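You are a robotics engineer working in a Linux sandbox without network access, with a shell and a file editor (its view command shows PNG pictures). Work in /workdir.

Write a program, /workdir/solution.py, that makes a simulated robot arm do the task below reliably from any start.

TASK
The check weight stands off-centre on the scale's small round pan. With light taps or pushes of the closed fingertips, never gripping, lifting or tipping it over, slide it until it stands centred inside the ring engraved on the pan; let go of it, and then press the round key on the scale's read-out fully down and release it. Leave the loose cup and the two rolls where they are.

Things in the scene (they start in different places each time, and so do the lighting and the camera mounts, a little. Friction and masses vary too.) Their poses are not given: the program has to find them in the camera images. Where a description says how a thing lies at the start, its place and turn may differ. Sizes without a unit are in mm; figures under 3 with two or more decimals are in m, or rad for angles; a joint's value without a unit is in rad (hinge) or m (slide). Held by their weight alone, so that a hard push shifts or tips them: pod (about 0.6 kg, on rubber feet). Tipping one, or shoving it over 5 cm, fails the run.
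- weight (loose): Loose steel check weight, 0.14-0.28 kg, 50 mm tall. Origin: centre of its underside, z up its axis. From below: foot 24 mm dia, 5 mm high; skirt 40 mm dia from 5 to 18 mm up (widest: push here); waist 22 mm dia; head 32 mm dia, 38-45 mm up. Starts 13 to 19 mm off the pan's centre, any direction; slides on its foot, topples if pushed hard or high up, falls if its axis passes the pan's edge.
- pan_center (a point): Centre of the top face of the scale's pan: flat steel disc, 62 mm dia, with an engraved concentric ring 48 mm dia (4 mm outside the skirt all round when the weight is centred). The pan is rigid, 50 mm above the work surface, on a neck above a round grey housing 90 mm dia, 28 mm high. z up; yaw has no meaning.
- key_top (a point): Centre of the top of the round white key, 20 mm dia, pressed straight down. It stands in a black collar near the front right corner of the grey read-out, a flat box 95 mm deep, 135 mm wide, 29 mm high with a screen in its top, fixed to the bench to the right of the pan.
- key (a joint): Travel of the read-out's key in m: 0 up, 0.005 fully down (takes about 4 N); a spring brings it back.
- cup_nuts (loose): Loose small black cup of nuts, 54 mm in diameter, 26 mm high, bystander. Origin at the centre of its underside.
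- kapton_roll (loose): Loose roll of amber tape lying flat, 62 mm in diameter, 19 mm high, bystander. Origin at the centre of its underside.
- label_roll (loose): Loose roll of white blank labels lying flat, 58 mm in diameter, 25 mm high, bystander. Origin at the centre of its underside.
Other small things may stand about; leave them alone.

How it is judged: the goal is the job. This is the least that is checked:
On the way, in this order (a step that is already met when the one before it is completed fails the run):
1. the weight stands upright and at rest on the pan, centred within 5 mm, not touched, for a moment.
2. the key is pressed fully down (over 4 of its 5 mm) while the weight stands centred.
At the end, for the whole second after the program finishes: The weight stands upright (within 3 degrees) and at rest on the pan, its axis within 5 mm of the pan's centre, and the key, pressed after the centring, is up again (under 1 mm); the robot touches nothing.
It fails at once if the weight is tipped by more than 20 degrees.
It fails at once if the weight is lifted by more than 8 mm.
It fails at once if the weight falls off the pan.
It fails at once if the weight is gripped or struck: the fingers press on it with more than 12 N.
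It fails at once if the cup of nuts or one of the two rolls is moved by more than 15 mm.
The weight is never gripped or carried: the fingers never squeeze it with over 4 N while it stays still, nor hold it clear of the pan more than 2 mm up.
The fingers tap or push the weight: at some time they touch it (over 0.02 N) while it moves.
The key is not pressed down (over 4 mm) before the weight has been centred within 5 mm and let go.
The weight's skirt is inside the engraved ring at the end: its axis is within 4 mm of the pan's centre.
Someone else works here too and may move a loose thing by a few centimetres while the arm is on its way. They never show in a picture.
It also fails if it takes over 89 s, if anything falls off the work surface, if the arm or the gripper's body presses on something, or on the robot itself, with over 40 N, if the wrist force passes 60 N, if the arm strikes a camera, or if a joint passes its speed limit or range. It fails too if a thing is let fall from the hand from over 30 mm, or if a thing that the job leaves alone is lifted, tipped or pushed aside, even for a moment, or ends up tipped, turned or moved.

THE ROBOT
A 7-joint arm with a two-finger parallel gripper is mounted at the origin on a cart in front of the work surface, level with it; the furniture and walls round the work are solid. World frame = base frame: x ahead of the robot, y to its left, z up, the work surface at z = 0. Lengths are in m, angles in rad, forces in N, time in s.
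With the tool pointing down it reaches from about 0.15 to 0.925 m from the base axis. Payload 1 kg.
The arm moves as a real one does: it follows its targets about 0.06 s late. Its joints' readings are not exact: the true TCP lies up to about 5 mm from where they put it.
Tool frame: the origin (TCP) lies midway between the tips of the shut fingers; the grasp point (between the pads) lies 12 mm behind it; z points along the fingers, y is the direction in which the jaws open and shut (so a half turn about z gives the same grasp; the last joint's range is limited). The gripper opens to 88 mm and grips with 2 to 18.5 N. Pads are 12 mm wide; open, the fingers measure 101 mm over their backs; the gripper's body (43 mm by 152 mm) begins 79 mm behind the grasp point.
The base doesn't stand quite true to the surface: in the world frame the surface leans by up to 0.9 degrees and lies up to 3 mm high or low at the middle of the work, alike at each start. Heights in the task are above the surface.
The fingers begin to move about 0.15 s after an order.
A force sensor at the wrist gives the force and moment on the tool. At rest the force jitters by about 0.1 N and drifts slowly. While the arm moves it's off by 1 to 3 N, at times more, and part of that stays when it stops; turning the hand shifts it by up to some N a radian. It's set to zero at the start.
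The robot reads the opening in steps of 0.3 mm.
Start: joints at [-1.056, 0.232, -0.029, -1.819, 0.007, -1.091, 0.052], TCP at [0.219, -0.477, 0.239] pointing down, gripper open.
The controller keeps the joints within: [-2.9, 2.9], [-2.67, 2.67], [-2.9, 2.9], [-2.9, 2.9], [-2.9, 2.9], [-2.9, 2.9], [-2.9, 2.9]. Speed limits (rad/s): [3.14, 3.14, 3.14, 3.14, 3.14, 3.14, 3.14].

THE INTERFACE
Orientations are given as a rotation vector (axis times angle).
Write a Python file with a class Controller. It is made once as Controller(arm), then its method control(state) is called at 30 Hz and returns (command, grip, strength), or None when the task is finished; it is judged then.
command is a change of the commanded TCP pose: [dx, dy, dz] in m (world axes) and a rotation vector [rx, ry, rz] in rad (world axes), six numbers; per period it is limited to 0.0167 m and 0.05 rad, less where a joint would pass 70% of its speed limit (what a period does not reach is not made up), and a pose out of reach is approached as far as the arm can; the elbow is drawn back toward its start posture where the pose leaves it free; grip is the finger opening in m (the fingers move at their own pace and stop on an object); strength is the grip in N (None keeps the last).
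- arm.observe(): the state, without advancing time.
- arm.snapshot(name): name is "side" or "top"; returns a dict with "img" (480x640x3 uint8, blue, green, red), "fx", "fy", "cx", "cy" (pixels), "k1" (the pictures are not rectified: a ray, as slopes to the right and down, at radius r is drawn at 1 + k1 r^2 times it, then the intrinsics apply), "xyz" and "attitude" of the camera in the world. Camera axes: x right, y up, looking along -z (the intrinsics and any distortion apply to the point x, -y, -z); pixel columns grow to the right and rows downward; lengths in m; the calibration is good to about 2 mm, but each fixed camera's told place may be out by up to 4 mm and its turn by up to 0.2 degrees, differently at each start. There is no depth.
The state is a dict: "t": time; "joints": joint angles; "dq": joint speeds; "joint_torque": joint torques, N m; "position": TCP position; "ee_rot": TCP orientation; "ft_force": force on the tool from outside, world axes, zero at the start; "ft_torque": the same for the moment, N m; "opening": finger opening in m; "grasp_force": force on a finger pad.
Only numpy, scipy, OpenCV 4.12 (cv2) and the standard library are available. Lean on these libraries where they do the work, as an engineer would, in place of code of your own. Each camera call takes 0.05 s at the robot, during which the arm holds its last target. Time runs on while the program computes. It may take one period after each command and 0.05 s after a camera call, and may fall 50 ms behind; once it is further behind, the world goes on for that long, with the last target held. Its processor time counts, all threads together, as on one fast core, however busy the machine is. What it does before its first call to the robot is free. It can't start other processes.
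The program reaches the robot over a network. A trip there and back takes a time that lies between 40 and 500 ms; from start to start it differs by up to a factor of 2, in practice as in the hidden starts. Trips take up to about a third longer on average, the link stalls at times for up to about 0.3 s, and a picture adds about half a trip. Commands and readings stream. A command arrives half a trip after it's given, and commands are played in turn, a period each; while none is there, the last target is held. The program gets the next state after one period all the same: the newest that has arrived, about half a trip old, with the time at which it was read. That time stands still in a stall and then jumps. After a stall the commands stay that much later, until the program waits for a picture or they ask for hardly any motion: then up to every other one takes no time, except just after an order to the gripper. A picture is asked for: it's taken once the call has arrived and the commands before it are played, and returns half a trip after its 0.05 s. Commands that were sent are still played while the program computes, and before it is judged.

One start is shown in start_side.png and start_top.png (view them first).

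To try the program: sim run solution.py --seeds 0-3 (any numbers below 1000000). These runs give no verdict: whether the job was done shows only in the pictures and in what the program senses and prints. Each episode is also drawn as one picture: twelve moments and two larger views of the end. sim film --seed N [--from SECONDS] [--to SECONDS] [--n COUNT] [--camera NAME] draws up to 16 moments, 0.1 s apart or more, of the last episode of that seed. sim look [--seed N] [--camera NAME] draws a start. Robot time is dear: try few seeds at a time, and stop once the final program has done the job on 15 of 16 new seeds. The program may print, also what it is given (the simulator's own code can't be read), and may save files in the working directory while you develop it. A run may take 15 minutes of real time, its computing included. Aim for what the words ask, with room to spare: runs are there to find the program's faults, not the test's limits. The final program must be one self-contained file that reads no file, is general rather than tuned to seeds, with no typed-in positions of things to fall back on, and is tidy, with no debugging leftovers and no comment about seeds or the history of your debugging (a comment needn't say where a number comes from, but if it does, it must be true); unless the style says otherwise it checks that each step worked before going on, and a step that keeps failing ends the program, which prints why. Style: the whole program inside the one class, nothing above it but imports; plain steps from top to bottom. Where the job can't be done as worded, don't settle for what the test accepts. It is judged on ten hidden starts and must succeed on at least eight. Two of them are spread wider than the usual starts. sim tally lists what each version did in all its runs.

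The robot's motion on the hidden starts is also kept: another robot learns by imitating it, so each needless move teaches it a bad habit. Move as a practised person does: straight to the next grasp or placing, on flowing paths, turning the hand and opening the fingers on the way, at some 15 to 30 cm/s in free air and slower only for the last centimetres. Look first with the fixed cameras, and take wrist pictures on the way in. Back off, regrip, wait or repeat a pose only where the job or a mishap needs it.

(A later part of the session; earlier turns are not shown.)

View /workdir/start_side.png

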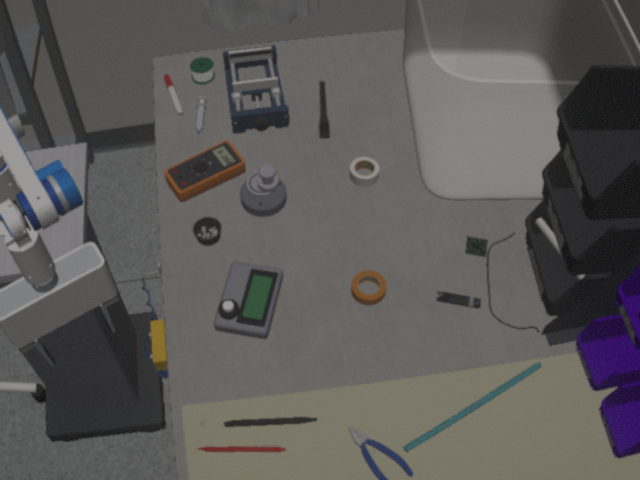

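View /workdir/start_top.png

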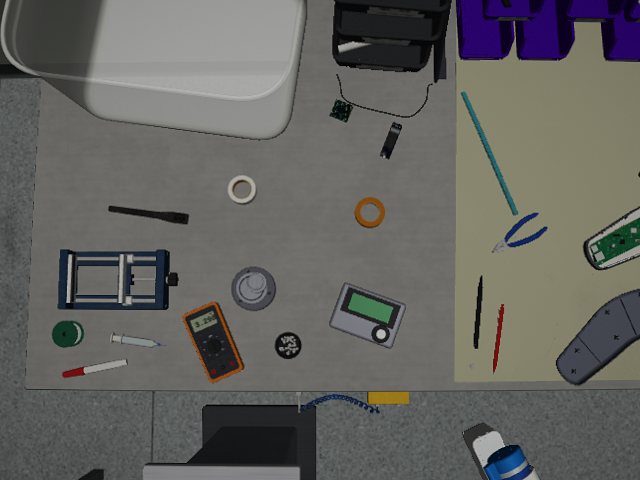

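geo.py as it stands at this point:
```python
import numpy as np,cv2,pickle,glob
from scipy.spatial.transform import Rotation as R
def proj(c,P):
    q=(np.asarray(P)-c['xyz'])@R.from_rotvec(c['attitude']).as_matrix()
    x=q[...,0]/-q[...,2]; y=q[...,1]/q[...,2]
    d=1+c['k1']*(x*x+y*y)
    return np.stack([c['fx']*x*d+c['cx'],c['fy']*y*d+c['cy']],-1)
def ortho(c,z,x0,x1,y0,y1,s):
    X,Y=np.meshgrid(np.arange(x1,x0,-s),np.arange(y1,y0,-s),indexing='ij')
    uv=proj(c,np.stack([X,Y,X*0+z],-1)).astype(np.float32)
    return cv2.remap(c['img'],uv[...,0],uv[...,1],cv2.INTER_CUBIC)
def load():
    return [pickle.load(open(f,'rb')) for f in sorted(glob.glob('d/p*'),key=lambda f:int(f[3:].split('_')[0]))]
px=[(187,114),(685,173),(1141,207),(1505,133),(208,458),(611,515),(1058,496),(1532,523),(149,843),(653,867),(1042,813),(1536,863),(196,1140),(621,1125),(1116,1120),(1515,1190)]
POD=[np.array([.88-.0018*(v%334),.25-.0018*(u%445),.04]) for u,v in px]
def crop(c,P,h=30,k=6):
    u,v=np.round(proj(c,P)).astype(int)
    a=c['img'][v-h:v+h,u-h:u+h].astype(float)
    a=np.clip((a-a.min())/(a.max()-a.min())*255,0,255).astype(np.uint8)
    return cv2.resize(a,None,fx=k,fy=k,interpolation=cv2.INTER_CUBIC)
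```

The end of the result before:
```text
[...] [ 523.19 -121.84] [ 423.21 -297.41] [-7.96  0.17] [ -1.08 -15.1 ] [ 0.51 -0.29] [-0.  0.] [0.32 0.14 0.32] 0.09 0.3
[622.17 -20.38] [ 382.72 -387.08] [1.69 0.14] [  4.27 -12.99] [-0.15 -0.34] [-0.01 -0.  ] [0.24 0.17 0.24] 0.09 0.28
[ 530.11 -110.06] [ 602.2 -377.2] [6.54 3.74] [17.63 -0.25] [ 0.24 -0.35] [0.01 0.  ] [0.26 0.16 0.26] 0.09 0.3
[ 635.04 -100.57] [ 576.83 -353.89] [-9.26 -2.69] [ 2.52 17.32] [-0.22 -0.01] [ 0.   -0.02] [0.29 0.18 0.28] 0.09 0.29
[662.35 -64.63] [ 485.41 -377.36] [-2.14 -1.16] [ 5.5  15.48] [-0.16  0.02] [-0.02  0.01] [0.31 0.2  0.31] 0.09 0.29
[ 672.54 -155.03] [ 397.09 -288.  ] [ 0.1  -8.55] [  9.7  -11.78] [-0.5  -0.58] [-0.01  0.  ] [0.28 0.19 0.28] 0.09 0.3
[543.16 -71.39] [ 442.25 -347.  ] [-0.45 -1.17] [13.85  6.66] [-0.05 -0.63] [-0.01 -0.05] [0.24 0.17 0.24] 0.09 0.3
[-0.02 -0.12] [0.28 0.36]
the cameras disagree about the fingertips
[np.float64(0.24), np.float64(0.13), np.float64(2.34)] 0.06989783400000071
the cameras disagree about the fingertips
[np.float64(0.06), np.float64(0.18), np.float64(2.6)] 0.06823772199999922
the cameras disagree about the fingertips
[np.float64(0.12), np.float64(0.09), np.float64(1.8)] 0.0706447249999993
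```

```bash
cd /workdir; mkdir -p L; cat > wrap.txt <<'E'

import pickle, time
Base = Controller
class Rec:
    def __init__(s, arm): s.arm=arm; s.shots=[]
    def observe(s): return s.arm.observe()
    def snapshot(s, n):
        d=s.arm.snapshot(n); s.shots.append((n,dict(d),s.arm.observe())); return d
class Controller(Base):
    def __init__(s, arm):
        super().__init__(Rec(arm)); s.log=[]
        np.set_printoptions(precision=2,suppress=True,linewidth=200)
    def measure_scale(s,*a):
        r=super().measure_scale(*a); print('t %.1f'%s.state['t'],'pan',(r[0]*1e3).ravel(),'off',(r[1]*1e3).ravel()); return r
    def control(s, st):
        c=super().control(st); s.log.append(dict(st,pose=s.pose.copy(),bias=s.bias.copy()))
        if c is None:
            tag='%d'%(s.arm.shots[0][1]['xyz'][0]*1e6)
            print(tag,'bias',s.bias[:3]*1e3,np.array(getattr(s,'q',[])))
            pickle.dump((s.arm.shots,s.log),open('/workdir/L/%s.pkl'%tag,'wb'))
        return c
E
cat solution.py wrap.txt > dev.py; sim run dev.py --seeds 0-2
```

```text
seed 0: ran (23.29 s, 1.27 s of it while the program computed)
  peaks (forces smoothed over 0.04 s; joint_speed as a share of its limit): {'wrist_N': 23.65, 'joint_speed': 0.68}
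  printed:
    t 3.9 pan [ 570.45 -181.82  565.24 -181.48] off [14.27 -2.12 14.41 -2.06]
    t 8.5 pan [ 570.19 -181.78] off [-7.46  2.42]
    Weight left 7.8 mm off centre.
    t 12.1 pan [ 570.19 -181.77  564.99 -181.51] off [-7.46  2.43 -7.65  3.22]
    t 16.2 pan [ 570.24 -181.82] off [0.5  0.42]
    Weight left 0.7 mm off centre.
    Done: weight centred and key pressed.
    449864 bias [-1.3   1.62  3.17] [0.32 0.16 0.14 0.07 0.02 0.39 0.39 0.17 0.13 0.09 0.59 0.4 ]
seed 1: ran (17.53 s, 0.68 s of it while the program computed)
  peaks (forces smoothed over 0.04 s; joint_speed as a share of its limit): {'wrist_N': 21.67, 'joint_speed': 0.69}
  printed:
    t 4.5 pan [679.1  -85.11 683.85 -93.87] off [16.23 -4.86 16.21 -5.52]
    t 9.4 pan [679.09 -85.07] off [0.86 0.79]
    Weight left 1.2 mm off centre.
    Done: weight centred and key pressed.
    467610 bias [-7.63  4.71  1.03] [0.26 0.31 0.15 0.14 0.35 0.3 ]
seed 2: ran (18.83 s, 0.62 s of it while the program computed)
  peaks (forces smoothed over 0.04 s; joint_speed as a share of its limit): {'wrist_N': 27.7, 'joint_speed': 0.43}
  printed:
    t 5.1 pan [644.2  -53.86 642.79 -49.35] off [13.75  6.84 13.67  6.73]
    t 10.5 pan [644.15 -53.83] off [1.29 1.05]
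    Weight left 1.7 mm off centre.
    Done: weight centred and key pressed.
    472085 bias [-1.26  0.57 -0.19] [0.32 0.14 0.1  0.1  0.38 0.37]
seed 0 drawn, picture: /workdir/pics/film_20_0.png
seed 1 drawn, picture: /workdir/pics/film_20_1.png
seed 2 drawn, picture: /workdir/pics/film_20_2.png
3 run
```

```bash
cd /workdir; python3 -c "import matplotlib; print(1)"; cat > pl.py <<'E'
from geo import *
import sys
np.set_printoptions(precision=2,suppress=True,linewidth=200)
S,L=pickle.load(open('L/%s.pkl'%sys.argv[1],'rb'))
a,b,k=float(sys.argv[2]),float(sys.argv[3]),int(sys.argv[4])
for l in L[::k]:
    if a<=l['t']<=b: print('%.2f'%l['t'],'cmd',(l['pose']+l['bias'])[:3]*1e3,'pos',(l['position']+l['bias'][:3])*1e3,'F',l['ft_force'],'dq',abs(l['dq']).max().round(2),abs(l['dq']).argmax(),l['joints'])
E
python3 pl.py 449864 0 9 3; python3 pl.py 467610 9 20 3
```

```text
0.00 cmd [ 219.19 -476.39  238.08] pos [ 219.08 -476.52  238.13] F [0. 0. 0.] dq 0.01 5 [-1.06  0.23 -0.03 -1.82  0.01 -1.09  0.05]
1.07 cmd [ 223.42 -471.68  236.22] pos [ 219.07 -476.53  238.12] F [-0.01  0.09  0.04] dq 0.0 0 [-1.06  0.23 -0.03 -1.82  0.01 -1.09  0.05]
1.21 cmd [ 237.12 -456.39  230.18] pos [ 219.06 -476.52  238.11] F [-0.05 -0.04 -0.05] dq 0.0 1 [-1.06  0.23 -0.03 -1.82  0.01 -1.09  0.05]
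1.30 cmd [ 254.93 -436.51  222.33] pos [ 219.09 -476.54  238.14] F [ 0.08 -0.06 -0.03] dq 0.0 5 [-1.06  0.23 -0.03 -1.82  0.01 -1.09  0.05]
1.39 cmd [ 272.85 -416.5   214.42] pos [ 219.09 -476.59  238.15] F [-0.33  0.17 -0.19] dq 0.03 6 [-1.06  0.23 -0.03 -1.82  0.01 -1.09  0.05]
1.46 cmd [ 290.78 -396.49  206.52] pos [ 220.41 -476.38  237.97] F [-0.32 -0.7  -0.35] dq 0.18 5 [-1.05  0.23 -0.03 -1.82  0.01 -1.08  0.06]
1.53 cmd [ 308.7  -376.49  198.62] pos [ 225.55 -470.77  235.33] F [-1.14 -0.12 -0.28] dq 0.43 5 [-1.04  0.22 -0.03 -1.84  0.   -1.06  0.08]
1.63 cmd [ 326.63 -356.48  190.72] pos [ 240.9  -452.71  228.22] F [-0.04 -0.01  1.2 ] dq 0.6 6 [-1.    0.19 -0.02 -1.89 -0.   -1.01  0.13]
1.80 cmd [ 344.55 -336.47  182.82] pos [ 271.54 -417.81  215.16] F [-0.85  0.65 -0.77] dq 0.76 6 [-0.92  0.15 -0.   -1.98 -0.03 -0.9   0.24]
1.90 cmd [ 362.48 -316.47  174.91] pos [ 289.56 -397.82  207.39] F [ 0.6  -0.28 -0.53] dq 0.86 6 [-0.87  0.13  0.01 -2.03 -0.06 -0.84  0.32]
2.01 cmd [ 380.4  -296.46  167.01] pos [ 309.01 -376.21  198.88] F [ 0.8  -0.76 -0.57] dq 1.0 6 [-0.81  0.12  0.03 -2.08 -0.1  -0.78  0.42]
2.08 cmd [ 398.32 -276.45  159.11] pos [ 320.97 -362.89  193.65] F [ 0.11 -0.26 -1.15] dq 1.09 6 [-0.77  0.11  0.03 -2.11 -0.13 -0.74  0.49]
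2.16 cmd [ 416.25 -256.45  151.21] pos [ 335.93 -346.29  187.11] F [-0.91  0.   -1.45] dq 1.22 6 [-0.72  0.1   0.04 -2.14 -0.17 -0.69  0.59]
2.26 cmd [ 434.17 -236.44  143.31] pos [ 353.9  -326.37  179.33] F [ 0.82  0.33 -0.29] dq 1.38 6 [-0.65  0.1   0.05 -2.18 -0.24 -0.64  0.72]
2.39 cmd [ 452.1  -216.43  135.4 ] pos [ 377.97 -299.84  169.96] F [-0.35 -1.08 -1.92] dq 1.58 6 [-0.56  0.11  0.06 -2.22 -0.36 -0.59  0.92]
2.45 cmd [ 469.43 -197.09  127.76] pos [ 388.46 -288.22  165.47] F [-0.21  0.51 -1.76] dq 1.66 6 [-0.51  0.11  0.06 -2.23 -0.42 -0.57  1.02]
2.61 cmd [ 480.34 -184.91  122.95] pos [ 418.08 -255.15  152.94] F [-0.08 -0.8  -2.04] dq 1.76 6 [-0.38  0.15  0.06 -2.26 -0.6  -0.53  1.3 ]
2.66 cmd [ 482.49 -182.51  122.  ] pos [ 427.03 -245.09  148.95] F [ 0.39 -0.37 -1.64] dq 1.74 6 [-0.34  0.16  0.05 -2.27 -0.66 -0.52  1.39]
2.75 cmd [ 482.5 -182.5  122. ] pos [ 443.39 -226.75  141.66] F [ 0.83  0.69 -3.08] dq 1.67 6 [-0.26  0.19  0.03 -2.27 -0.77 -0.52  1.55]
4.36 cmd [ 481.27 -182.4   123.09] pos [ 480.71 -182.33  123.09] F [ 0.27 -0.48 -2.04] dq 0.0 1 [-0.06  0.28 -0.03 -2.26 -0.98 -0.54  1.89]
4.47 cmd [ 487.97 -182.75  123.04] pos [ 480.75 -182.3   123.1 ] F [ 0.08 -0.58 -2.21] dq 0.0 1 [-0.06  0.28 -0.03 -2.26 -0.98 -0.54  1.89]
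4.57 cmd [ 502.64 -183.54  122.94] pos [ 480.74 -182.33  123.11] F [ 0.25 -0.65 -2.01] dq 0.0 5 [-0.06  0.28 -0.03 -2.26 -0.98 -0.54  1.89]
4.67 cmd [ 519.11 -184.42  122.81] pos [ 480.73 -182.33  123.09] F [ 0.18 -0.79 -2.17] dq 0.0 0 [-0.06  0.28 -0.03 -2.26 -0.98 -0.54  1.89]
4.71 cmd [ 535.59 -185.3   122.69] pos [ 480.72 -182.32  123.07] F [ 0.12 -0.78 -1.91] dq 0.02 6 [-0.06  0.28 -0.03 -2.26 -0.98 -0.54  1.89]
4.81 cmd [ 552.06 -186.18  122.57] pos [ 482.06 -180.72  122.63] F [-0.28 -1.21 -2.17] dq 0.5 6 [-0.06  0.28 -0.03 -2.26 -0.97 -0.53  1.87]
4.94 cmd [ 568.53 -187.06  122.45] pos [ 491.97 -181.46  121.68] F [ 0.54 -0.31 -0.96] dq 1.99 6 [-0.11  0.28 -0.01 -2.24 -0.88 -0.5   1.69]
5.03 cmd [ 585.   -187.95  122.32] pos [ 503.79 -182.34  122.28] F [ 0.02 -0.55 -2.13] dq 2.13 6 [-0.18  0.28  0.04 -2.21 -0.79 -0.48  1.51]
5.17 cmd [ 601.47 -188.83  122.2 ] pos [ 524.58 -183.7   122.79] F [-1.64 -2.36 -2.53] dq 1.81 6 [-0.32  0.29  0.16 -2.15 -0.61 -0.49  1.19]
5.20 cmd [ 617.14 -189.66  121.39] pos [ 528.01 -183.9   122.91] F [-1.02 -1.34 -2.24] dq 1.92 6 [-0.34  0.29  0.18 -2.14 -0.59 -0.5   1.14]
5.30 cmd [ 625.85 -190.06  114.54] pos [ 541.38 -184.78  122.52] F [-1.41 -1.1  -1.76] dq 2.13 6 [-0.43  0.31  0.27 -2.09 -0.48 -0.54  0.93]
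5.49 cmd [ 625.94 -189.91  100.23] pos [ 573.76 -187.16  122.65] F [-3.42 -1.2   0.26] dq 1.56 6 [-0.54  0.38  0.38 -1.96 -0.34 -0.68  0.56]
5.58 cmd [ 624.19 -189.66   84.39] pos [ 587.43 -188.14  122.39] F [-4.12 -0.66  0.32] dq 1.35 6 [-0.57  0.42  0.42 -1.89 -0.32 -0.75  0.44]
5.62 cmd [ 622.39 -189.4    70.56] pos [ 595.7  -188.63  122.28] F [-4.39 -0.43 -0.2 ] dq 1.24 6 [-0.58  0.44  0.43 -1.85 -0.31 -0.79  0.37]
5.79 cmd [ 620.36 -189.1    62.01] pos [ 619.75 -189.95  116.73] F [-3.24 -2.81  1.08] dq 0.41 6 [-0.58  0.51  0.46 -1.75 -0.3  -0.9   0.23]
5.88 cmd [ 617.65 -188.71   58.51] pos [ 621.45 -188.46  104.72] F [-3.63 -2.02  1.1 ] dq 0.25 5 [-0.56  0.53  0.44 -1.74 -0.31 -0.9   0.21]
5.95 cmd [ 614.3  -188.22   58.  ] pos [ 618.77 -188.55   94.05] F [-2.87 -1.25  0.63] dq 0.29 5 [-0.55  0.54  0.43 -1.75 -0.31 -0.88  0.21]
6.05 cmd [ 610.83 -187.71   58.  ] pos [ 615.4  -188.49   78.37] F [-4.16 -1.21  0.03] dq 0.29 5 [-0.53  0.56  0.4  -1.77 -0.31 -0.85  0.21]
6.17 cmd [ 607.37 -187.21   58.  ] pos [ 613.43 -188.33   67.1 ] F [-4.62 -1.4   0.44] dq 0.2 5 [-0.52  0.57  0.38 -1.78 -0.31 -0.82  0.21]
6.28 cmd [ 603.91 -186.7    58.  ] pos [ 611.72 -188.07   60.45] F [-4.71 -1.26 -0.24] dq 0.17 2 [-0.51  0.58  0.36 -1.78 -0.3  -0.81  0.2 ]
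6.39 cmd [ 600.45 -186.2    58.  ] pos [ 608.39 -187.81   57.28] F [-3.54 -1.56  0.45] dq 0.14 2 [-0.5   0.58  0.34 -1.79 -0.29 -0.8   0.19]
6.46 cmd [ 597.5  -185.77   58.  ] pos [ 606.12 -187.43   57.05] F [-3.59 -1.49  0.16] dq 0.14 2 [-0.49  0.57  0.34 -1.79 -0.28 -0.79  0.19]
6.56 cmd [ 596.27 -185.59   58.  ] pos [ 602.2  -186.89   57.23] F [-4.5  -2.06 -0.48] dq 0.13 2 [-0.48  0.57  0.32 -1.8  -0.27 -0.79  0.18]
6.67 cmd [ 596.22 -185.58   58.02] pos [ 597.78 -186.33   57.32] F [-3.69 -1.32 -0.25] dq 0.13 2 [-0.47  0.56  0.31 -1.81 -0.26 -0.78  0.17]
6.77 cmd [ 597.71 -185.8    58.69] pos [ 594.68 -185.89   57.51] F [-3.83 -1.47 -0.71] dq 0.12 2 [-0.47  0.56  0.3  -1.82 -0.25 -0.77  0.16]
6.88 cmd [ 602.13 -186.44   62.07] pos [ 590.79 -185.33   57.71] F [-3.62 -1.15 -0.02] dq 0.12 2 [-0.46  0.55  0.28 -1.82 -0.24 -0.77  0.15]
6.97 cmd [ 605.94 -187.     72.1 ] pos [ 588.63 -185.06   57.76] F [-4.1  -1.34 -0.43] dq 0.11 2 [-0.45  0.55  0.27 -1.83 -0.24 -0.77  0.15]
7.03 cmd [ 608.01 -187.3    87.32] pos [ 587.92 -185.     57.83] F [-3.8  -1.28 -0.56] dq 0.11 2 [-0.45  0.55  0.27 -1.83 -0.23 -0.76  0.14]
7.19 cmd [ 609.79 -187.63  103.15] pos [ 587.42 -184.82   58.09] F [-4.1  -0.97 -0.03] dq 0.09 2 [-0.43  0.55  0.25 -1.83 -0.22 -0.76  0.13]
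7.29 cmd [ 608.51 -191.53  115.91] pos [ 590.4  -185.36   60.23] F [-4.73 -1.12 -0.67] dq 0.16 3 [-0.43  0.55  0.24 -1.82 -0.21 -0.77  0.12]
7.37 cmd [ 597.78 -206.47  119.14] pos [ 594.33 -185.83   63.9 ] F [-3.95 -0.99 -0.09] dq 0.2 5 [-0.42  0.55  0.24 -1.8  -0.21 -0.78  0.12]
7.47 cmd [ 581.32 -228.11  116.58] pos [ 597.79 -186.1    73.68] F [-4.69 -0.55 -0.57] dq 0.29 5 [-0.42  0.54  0.23 -1.78 -0.19 -0.81  0.11]
7.59 cmd [ 564.43 -250.25  113.6 ] pos [ 600.74 -186.69   94.21] F [-4.2 -1.2 -0.5] dq 0.32 5 [-0.41  0.52  0.23 -1.76 -0.18 -0.85  0.1 ]
7.68 cmd [ 547.54 -272.38  110.62] pos [ 602.36 -187.48  108.82] F [-5.12 -1.01  0.24] dq 0.25 5 [-0.41  0.51  0.22 -1.75 -0.17 -0.87  0.09]
7.78 cmd [ 530.65 -294.51  107.63] pos [ 600.4  -192.44  118.75] F [-4.11 -0.05  0.07] dq 0.32 6 [-0.42  0.49  0.22 -1.75 -0.16 -0.89  0.06]
7.88 cmd [ 513.89 -316.61  104.41] pos [ 586.84 -211.74  120.19] F [-3.67 -0.06  1.25] dq 0.48 6 [-0.44  0.48  0.2  -1.76 -0.15 -0.88  0.02]
7.98 cmd [ 499.28 -338.01   97.11] pos [ 568.24 -235.07  116.43] F [-5.68 -1.68 -0.29] dq 0.51 6 [-0.48  0.47  0.19 -1.78 -0.14 -0.87 -0.03]
8.08 cmd [ 488.83 -357.74   82.38] pos [ 550.83 -257.76  113.1 ] F [-4.06 -0.45  0.24] dq 0.52 6 [-0.51  0.47  0.18 -1.8  -0.13 -0.85 -0.08]
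8.14 cmd [ 482.5  -371.33   67.68] pos [ 540.99 -270.83  111.4 ] F [-5.24 -1.79 -0.12] dq 0.52 6 [-0.53  0.47  0.17 -1.81 -0.12 -0.84 -0.11]
8.28 cmd [ 480.85 -374.89   58.51] pos [ 517.14 -302.34  107.19] F [-3.4  -1.04 -0.74] dq 0.52 6 [-0.59  0.46  0.15 -1.82 -0.11 -0.83 -0.19]
8.39 cmd [ 480.81 -374.96   54.55] pos [ 499.9  -326.54  103.84] F [-4.25 -1.6   1.31] dq 0.48 6 [-0.63  0.47  0.14 -1.83 -0.1  -0.81 -0.24]
8.49 cmd [ 480.81 -374.96   54.  ] pos [ 487.57 -348.05   94.27] F [-4.77 -0.94  1.01] dq 0.39 6 [-0.66  0.48  0.13 -1.83 -0.1  -0.79 -0.29]
9.00 cmd [ 571.52 -364.5    78.97] pos [ 631.08 -248.91  109.73] F [ 1.09  1.76 -0.68] dq 0.44 6 [-0.44  0.61  0.17 -1.57 -0.12 -0.98  0.07]
9.10 cmd [ 565.28 -380.72   67.17] pos [ 617.05 -273.05  107.62] F [ 1.13  1.72 -0.21] dq 0.44 6 [-0.48  0.61  0.16 -1.58 -0.11 -0.97  0.02]
9.18 cmd [ 563.57 -385.15   58.68] pos [ 606.5  -291.24  106.02] F [1.81 2.8  0.04] dq 0.44 6 [-0.51  0.6   0.15 -1.58 -0.11 -0.96 -0.01]
9.30 cmd [ 563.53 -385.25   54.6 ] pos [ 590.37 -321.57  103.08] F [1.95 3.07 0.59] dq 0.41 6 [-0.55  0.61  0.14 -1.59 -0.1  -0.95 -0.07]
9.40 cmd [ 563.53 -385.25   54.  ] pos [ 579.3  -344.79   93.64] F [ 0.7   2.79 -0.66] dq 0.37 6 [-0.58  0.62  0.13 -1.59 -0.1  -0.94 -0.11]
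10.26 cmd [ 563.53 -385.25   54.  ] pos [ 563.59 -384.59   54.4 ] F [1.45 2.35 0.15] dq 0.0 1 [-0.63  0.68  0.11 -1.58 -0.09 -0.89 -0.17]
10.36 cmd [ 563.53 -385.25   54.  ] pos [ 563.57 -384.52   54.16] F [1.29 2.31 0.12] dq 0.0 1 [-0.63  0.68  0.11 -1.58 -0.09 -0.89 -0.17]
10.49 cmd [ 563.53 -385.25   54.  ] pos [ 563.52 -384.55   54.04] F [ 1.2   2.24 -0.01] dq 0.0 0 [-0.63  0.68  0.11 -1.58 -0.09 -0.89 -0.17]
10.57 cmd [ 563.53 -385.25   53.73] pos [ 563.46 -384.58   54.  ] F [1.27 2.26 0.12] dq 0.0 3 [-0.63  0.68  0.11 -1.58 -0.09 -0.89 -0.17]
10.68 cmd [ 563.53 -385.25   53.33] pos [ 563.21 -384.52   53.82] F [1.23 2.2  0.09] dq 0.03 2 [-0.63  0.68  0.11 -1.58 -0.09 -0.89 -0.17]
10.78 cmd [ 563.53 -385.25   52.93] pos [ 562.87 -384.47   53.61] F [ 1.31  2.31 -0.05] dq 0.02 2 [-0.63  0.68  0.11 -1.58 -0.09 -0.89 -0.18]
10.88 cmd [ 563.53 -385.25   52.53] pos [ 562.7  -384.26   53.45] F [1.33 2.36 0.1 ] dq 0.03 2 [-0.62  0.68  0.11 -1.58 -0.09 -0.89 -0.18]
10.96 cmd [ 563.53 -385.25   52.13] pos [ 562.55 -384.16   53.26] F [1.58 2.54 0.39] dq 0.02 2 [-0.62  0.68  0.1  -1.58 -0.09 -0.89 -0.18]
11.05 cmd [ 563.53 -385.25   51.73] pos [ 562.61 -384.1    52.9 ] F [1.26 2.42 0.19] dq 0.02 2 [-0.62  0.68  0.1  -1.58 -0.08 -0.88 -0.18]
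11.15 cmd [ 563.53 -385.25   51.33] pos [ 562.95 -384.28   52.73] F [ 1.44  2.32 -0.22] dq 0.02 2 [-0.62  0.69  0.1  -1.58 -0.08 -0.88 -0.18]
11.23 cmd [ 563.53 -385.25   50.93] pos [ 563.12 -384.44   52.55] F [1.32 2.23 0.19] dq 0.02 2 [-0.62  0.69  0.1  -1.58 -0.08 -0.88 -0.18]
11.39 cmd [ 563.53 -385.25   50.53] pos [ 563.26 -384.51   52.04] F [ 1.62  2.24 -0.09] dq 0.02 2 [-0.62  0.69  0.09 -1.57 -0.08 -0.88 -0.18]
11.49 cmd [ 563.53 -385.25   50.13] pos [ 563.29 -384.55   51.61] F [ 1.41  2.2  -0.07] dq 0.02 2 [-0.62  0.69  0.09 -1.57 -0.08 -0.88 -0.19]
11.59 cmd [ 563.53 -385.25   49.73] pos [ 563.33 -384.58   51.26] F [1.16 2.12 0.07] dq 0.02 2 [-0.61  0.69  0.09 -1.57 -0.07 -0.88 -0.19]
11.68 cmd [ 563.53 -385.25   49.33] pos [ 563.32 -384.56   50.86] F [ 1.31  1.99 -0.08] dq 0.02 2 [-0.61  0.69  0.09 -1.57 -0.07 -0.88 -0.19]
11.72 cmd [ 563.53 -385.25   48.93] pos [ 563.32 -384.55   50.71] F [1.26 2.06 0.19] dq 0.02 2 [-0.61  0.69  0.09 -1.57 -0.07 -0.88 -0.19]
11.78 cmd [ 563.53 -385.25   48.53] pos [ 563.35 -384.6    50.51] F [ 1.47  2.21 -0.16] dq 0.02 2 [-0.61  0.69  0.09 -1.57 -0.07 -0.88 -0.19]
11.97 cmd [ 563.53 -385.25   48.13] pos [ 563.36 -384.58   49.72] F [1.28 1.98 0.08] dq 0.02 2 [-0.61  0.69  0.08 -1.57 -0.07 -0.88 -0.19]
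12.05 cmd [ 563.53 -385.25   47.73] pos [ 563.37 -384.58   49.45] F [1.37 2.13 0.09] dq 0.02 2 [-0.61  0.69  0.08 -1.57 -0.07 -0.88 -0.19]
12.18 cmd [ 563.53 -385.25   47.33] pos [ 563.4  -384.54   48.98] F [1.31 2.22 0.12] dq 0.01 2 [-0.61  0.69  0.08 -1.57 -0.07 -0.88 -0.19]
12.28 cmd [ 563.53 -385.25   46.93] pos [ 563.34 -384.61   48.66] F [ 1.39  2.24 -0.02] dq 0.01 2 [-0.61  0.69  0.08 -1.57 -0.07 -0.88 -0.19]
12.36 cmd [ 563.53 -385.25   46.53] pos [ 563.36 -384.58   48.47] F [1.43 2.43 0.16] dq 0.01 2 [-0.61  0.69  0.08 -1.57 -0.07 -0.88 -0.19]
12.46 cmd [ 563.53 -385.25   46.13] pos [ 563.31 -384.53   48.04] F [1.16 2.2  0.3 ] dq 0.01 2 [-0.6   0.69  0.08 -1.57 -0.06 -0.88 -0.19]
12.59 cmd [ 563.53 -385.25   45.73] pos [ 563.32 -384.6    47.78] F [0.93 3.13 1.39] dq 0.01 2 [-0.6   0.69  0.07 -1.57 -0.06 -0.88 -0.2 ]
12.68 cmd [ 563.53 -385.25   45.33] pos [ 563.31 -384.55   47.43] F [0.67 2.82 1.64] dq 0.01 2 [-0.6   0.7   0.07 -1.57 -0.06 -0.87 -0.2 ]
12.73 cmd [ 563.53 -385.25   44.93] pos [ 563.34 -384.57   47.23] F [0.51 2.72 1.87] dq 0.01 2 [-0.6   0.7   0.07 -1.57 -0.06 -0.87 -0.2 ]
12.88 cmd [ 563.53 -385.25   44.53] pos [ 563.32 -384.56   46.61] F [0.72 3.08 1.84] dq 0.01 2 [-0.6   0.7   0.07 -1.57 -0.06 -0.87 -0.2 ]
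12.96 cmd [ 563.53 -385.25   44.13] pos [ 563.28 -384.58   46.24] F [0.51 3.12 2.26] dq 0.01 2 [-0.6   0.7   0.07 -1.57 -0.06 -0.87 -0.2 ]
13.06 cmd [ 563.53 -385.25   43.73] pos [ 563.28 -384.55   45.82] F [0.1  3.08 2.36] dq 0.01 2 [-0.6   0.7   0.07 -1.57 -0.06 -0.87 -0.2 ]
13.16 cmd [ 563.53 -385.25   43.33] pos [ 563.33 -384.55   45.42] F [-0.03  3.2   2.57] dq 0.01 2 [-0.6   0.7   0.07 -1.57 -0.06 -0.87 -0.2 ]
13.27 cmd [ 563.53 -385.25   42.93] pos [ 563.24 -384.61   44.98] F [0.25 3.69 2.7 ] dq 0.01 4 [-0.6   0.7   0.07 -1.57 -0.06 -0.87 -0.2 ]
13.38 cmd [ 563.53 -385.25   42.53] pos [ 563.27 -384.54   44.51] F [0.   3.74 3.09] dq 0.01 2 [-0.6   0.7   0.07 -1.57 -0.06 -0.87 -0.2 ]
13.47 cmd [ 563.53 -385.25   42.13] pos [ 563.28 -384.53   44.12] F [-0.35  3.48  3.34] dq 0.01 2 [-0.6   0.7   0.06 -1.57 -0.06 -0.87 -0.2 ]
13.58 cmd [ 563.53 -385.25   41.73] pos [ 563.31 -384.52   43.7 ] F [-0.58  3.57  3.5 ] dq 0.01 2 [-0.6   0.7   0.06 -1.57 -0.05 -0.87 -0.2 ]
13.68 cmd [ 563.53 -385.25   41.33] pos [ 563.33 -384.53   43.35] F [-0.36  3.65  3.71] dq 0.01 2 [-0.6   0.7   0.06 -1.57 -0.05 -0.87 -0.2 ]
13.78 cmd [ 563.53 -385.25   40.93] pos [ 563.29 -384.56   42.95] F [-0.36  4.02  3.74] dq 0.01 2 [-0.6   0.7   0.06 -1.57 -0.05 -0.87 -0.2 ]
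13.87 cmd [ 563.53 -385.25   40.53] pos [ 563.31 -384.56   42.73] F [-0.58  4.5   5.17] dq 0.01 4 [-0.59  0.7   0.06 -1.57 -0.05 -0.87 -0.2 ]
13.97 cmd [ 563.53 -385.25   40.13] pos [ 563.34 -384.55   42.69] F [-1.03  4.62  6.74] dq 0.01 2 [-0.59  0.7   0.06 -1.57 -0.05 -0.87 -0.2 ]
14.09 cmd [ 563.53 -385.25   39.73] pos [ 563.33 -384.58   42.62] F [-2.03  5.25  8.16] dq 0.01 2 [-0.59  0.7   0.06 -1.57 -0.05 -0.87 -0.2 ]
14.18 cmd [ 563.53 -385.25   39.33] pos [ 563.36 -384.56   42.57] F [-2.04  5.53  9.32] dq 0.01 6 [-0.59  0.7   0.06 -1.57 -0.05 -0.87 -0.2 ]
14.24 cmd [ 563.53 -385.25   38.93] pos [ 563.31 -384.57   42.54] F [-2.62  6.1   9.81] dq 0.01 2 [-0.59  0.7   0.06 -1.57 -0.05 -0.87 -0.2 ]
14.36 cmd [ 563.53 -385.25   38.53] pos [ 563.33 -384.55   42.5 ] F [-3.27  6.36 11.3 ] dq 0.01 6 [-0.59  0.7   0.06 -1.57 -0.05 -0.87 -0.21]
14.46 cmd [ 563.53 -385.25   38.13] pos [ 563.35 -384.55   42.49] F [-3.62  6.85 12.13] dq 0.01 4 [-0.59  0.7   0.06 -1.57 -0.05 -0.87 -0.21]
14.59 cmd [ 563.53 -385.25   37.73] pos [ 563.37 -384.6    42.46] F [-4.1   7.34 13.94] dq 0.01 2 [-0.59  0.7   0.06 -1.57 -0.05 -0.87 -0.21]
14.68 cmd [ 563.53 -385.25   37.73] pos [ 563.38 -384.6    42.42] F [-4.62  7.68 15.09] dq 0.01 2 [-0.59  0.7   0.06 -1.57 -0.05 -0.87 -0.21]
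14.79 cmd [ 563.53 -385.25   37.73] pos [ 563.41 -384.58   42.39] F [-4.97  7.97 16.4 ] dq 0.01 0 [-0.59  0.7   0.05 -1.57 -0.05 -0.87 -0.21]
14.89 cmd [ 563.53 -385.25   37.73] pos [ 563.36 -384.64   42.36] F [-5.39  8.5  17.38] dq 0.01 0 [-0.59  0.7   0.05 -1.57 -0.05 -0.87 -0.21]
14.99 cmd [ 563.53 -385.25   37.73] pos [ 563.41 -384.63   42.33] F [-5.93  9.09 18.8 ] dq 0.01 2 [-0.59  0.7   0.05 -1.57 -0.05 -0.87 -0.21]
15.09 cmd [ 563.53 -385.25   37.73] pos [ 563.4  -384.63   42.32] F [-6.22  9.   19.43] dq 0.01 4 [-0.59  0.7   0.05 -1.57 -0.05 -0.87 -0.21]
15.18 cmd [ 563.53 -385.25   37.73] pos [ 563.4  -384.64   42.32] F [-6.15  9.08 19.21] dq 0.0 4 [-0.59  0.7   0.05 -1.57 -0.05 -0.87 -0.21]
15.28 cmd [ 563.53 -385.25   37.84] pos [ 563.39 -384.6    42.3 ] F [-6.34  9.16 19.05] dq 0.01 4 [-0.59  0.7   0.05 -1.57 -0.05 -0.87 -0.21]
15.36 cmd [ 563.53 -385.25   41.61] pos [ 563.42 -384.61   42.32] F [-6.18  9.06 19.07] dq 0.01 2 [-0.59  0.7   0.05 -1.57 -0.04 -0.87 -0.21]
15.47 cmd [ 563.53 -385.25   53.84] pos [ 563.41 -384.58   42.29] F [-6.18  8.97 19.04] dq 0.01 2 [-0.59  0.7   0.05 -1.57 -0.04 -0.87 -0.21]
15.53 cmd [ 563.53 -385.25   69.3 ] pos [ 563.38 -384.59   42.29] F [-6.16  9.05 18.99] dq 0.01 2 [-0.59  0.7   0.05 -1.57 -0.04 -0.87 -0.21]
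15.68 cmd [ 563.53 -385.25   79.62] pos [ 563.42 -384.62   42.28] F [-6.2   9.12 18.94] dq 0.0 2 [-0.59  0.7   0.05 -1.57 -0.04 -0.87 -0.21]
15.78 cmd [ 563.53 -385.25   81.97] pos [ 563.37 -384.59   42.48] F [-4.66  7.32 12.8 ] dq 0.02 5 [-0.59  0.7   0.05 -1.57 -0.04 -0.87 -0.21]
Traceback (most recent call last):
  File "<string>", line 1, in <module>
    import matplotlib; print(1)
    ^^^^^^^^^^^^^^^^^
ModuleNotFoundError: No module named 'matplotlib'
```

```bash
cd /workdir; cat > kin.py <<'E'
from geo import *
from scipy.optimize import least_squares
AX=np.array([[0,0,1],[0,1,0],[0,0,1],[0,-1,0],[0,0,1],[0,-1,0],[0,0,1.]])
def fk(q,p):
    M=np.eye(3);x=np.zeros(3);o=[];a=[]
    off=[[0,0,0],[0,0,p[0]],[0,0,0],[p[4],0,p[1]],[p[5],0,0],[0,0,p[2]],[p[6],0,0]]
    for i in range(7):
        x=x+M@off[i]; o.append(x); a.append(M@AX[i]); M=M@cv2.Rodrigues(AX[i]*q[i])[0]
    x=x+M@[0,0,p[3]]
    a=np.array(a);J=np.vstack([np.cross(a,x-np.array(o)).T,a.T])
    return x,M,J
if __name__=='__main__':
    L=sum([pickle.load(open(f,'rb'))[1][::15] for f in glob.glob('L/*')],[])
    o=least_squares(lambda p:np.concatenate([fk(l['joints'],p)[0]-l['position'] for l in L]),[.3,.4,.4,.2,0,0,0]); print(o.x.round(4),o.fun.std())
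    l=L[20];print(fk(l['joints'],o.x)[1].T@R.from_rotvec(l['ee_rot']).as_matrix())
    np.save('kin.npy',o.x)
    for f in glob.glob('L/*'):
        L=pickle.load(open(f,'rb'))[1]; z=np.array([l['position'][2]+l['bias'][2] for l in L]); print(f,z.min(),L[z.argmin()]['position'])
E
python3 kin.py
```

```text
[ 0.2365  0.5611  0.4523  0.3348  0.0095 -0.0097  0.026 ] 0.013851515259297951
[[-1.00000000e+00 -4.39854459e-17  6.05722715e-17]
 [ 1.71383367e-16 -1.00000000e+00 -2.99707565e-18]
 [ 2.19355094e-17  1.42185684e-17  1.00000000e+00]]
L/472085.pkl 0.042095440585256175 [ 0.47194812 -0.34313395  0.04228255]
L/467610.pkl 0.042278008334990486 [ 0.57103841 -0.38929512  0.04124459]
L/449864.pkl 0.04512429189783969 [ 0.48293848 -0.37560751  0.04195481]
```

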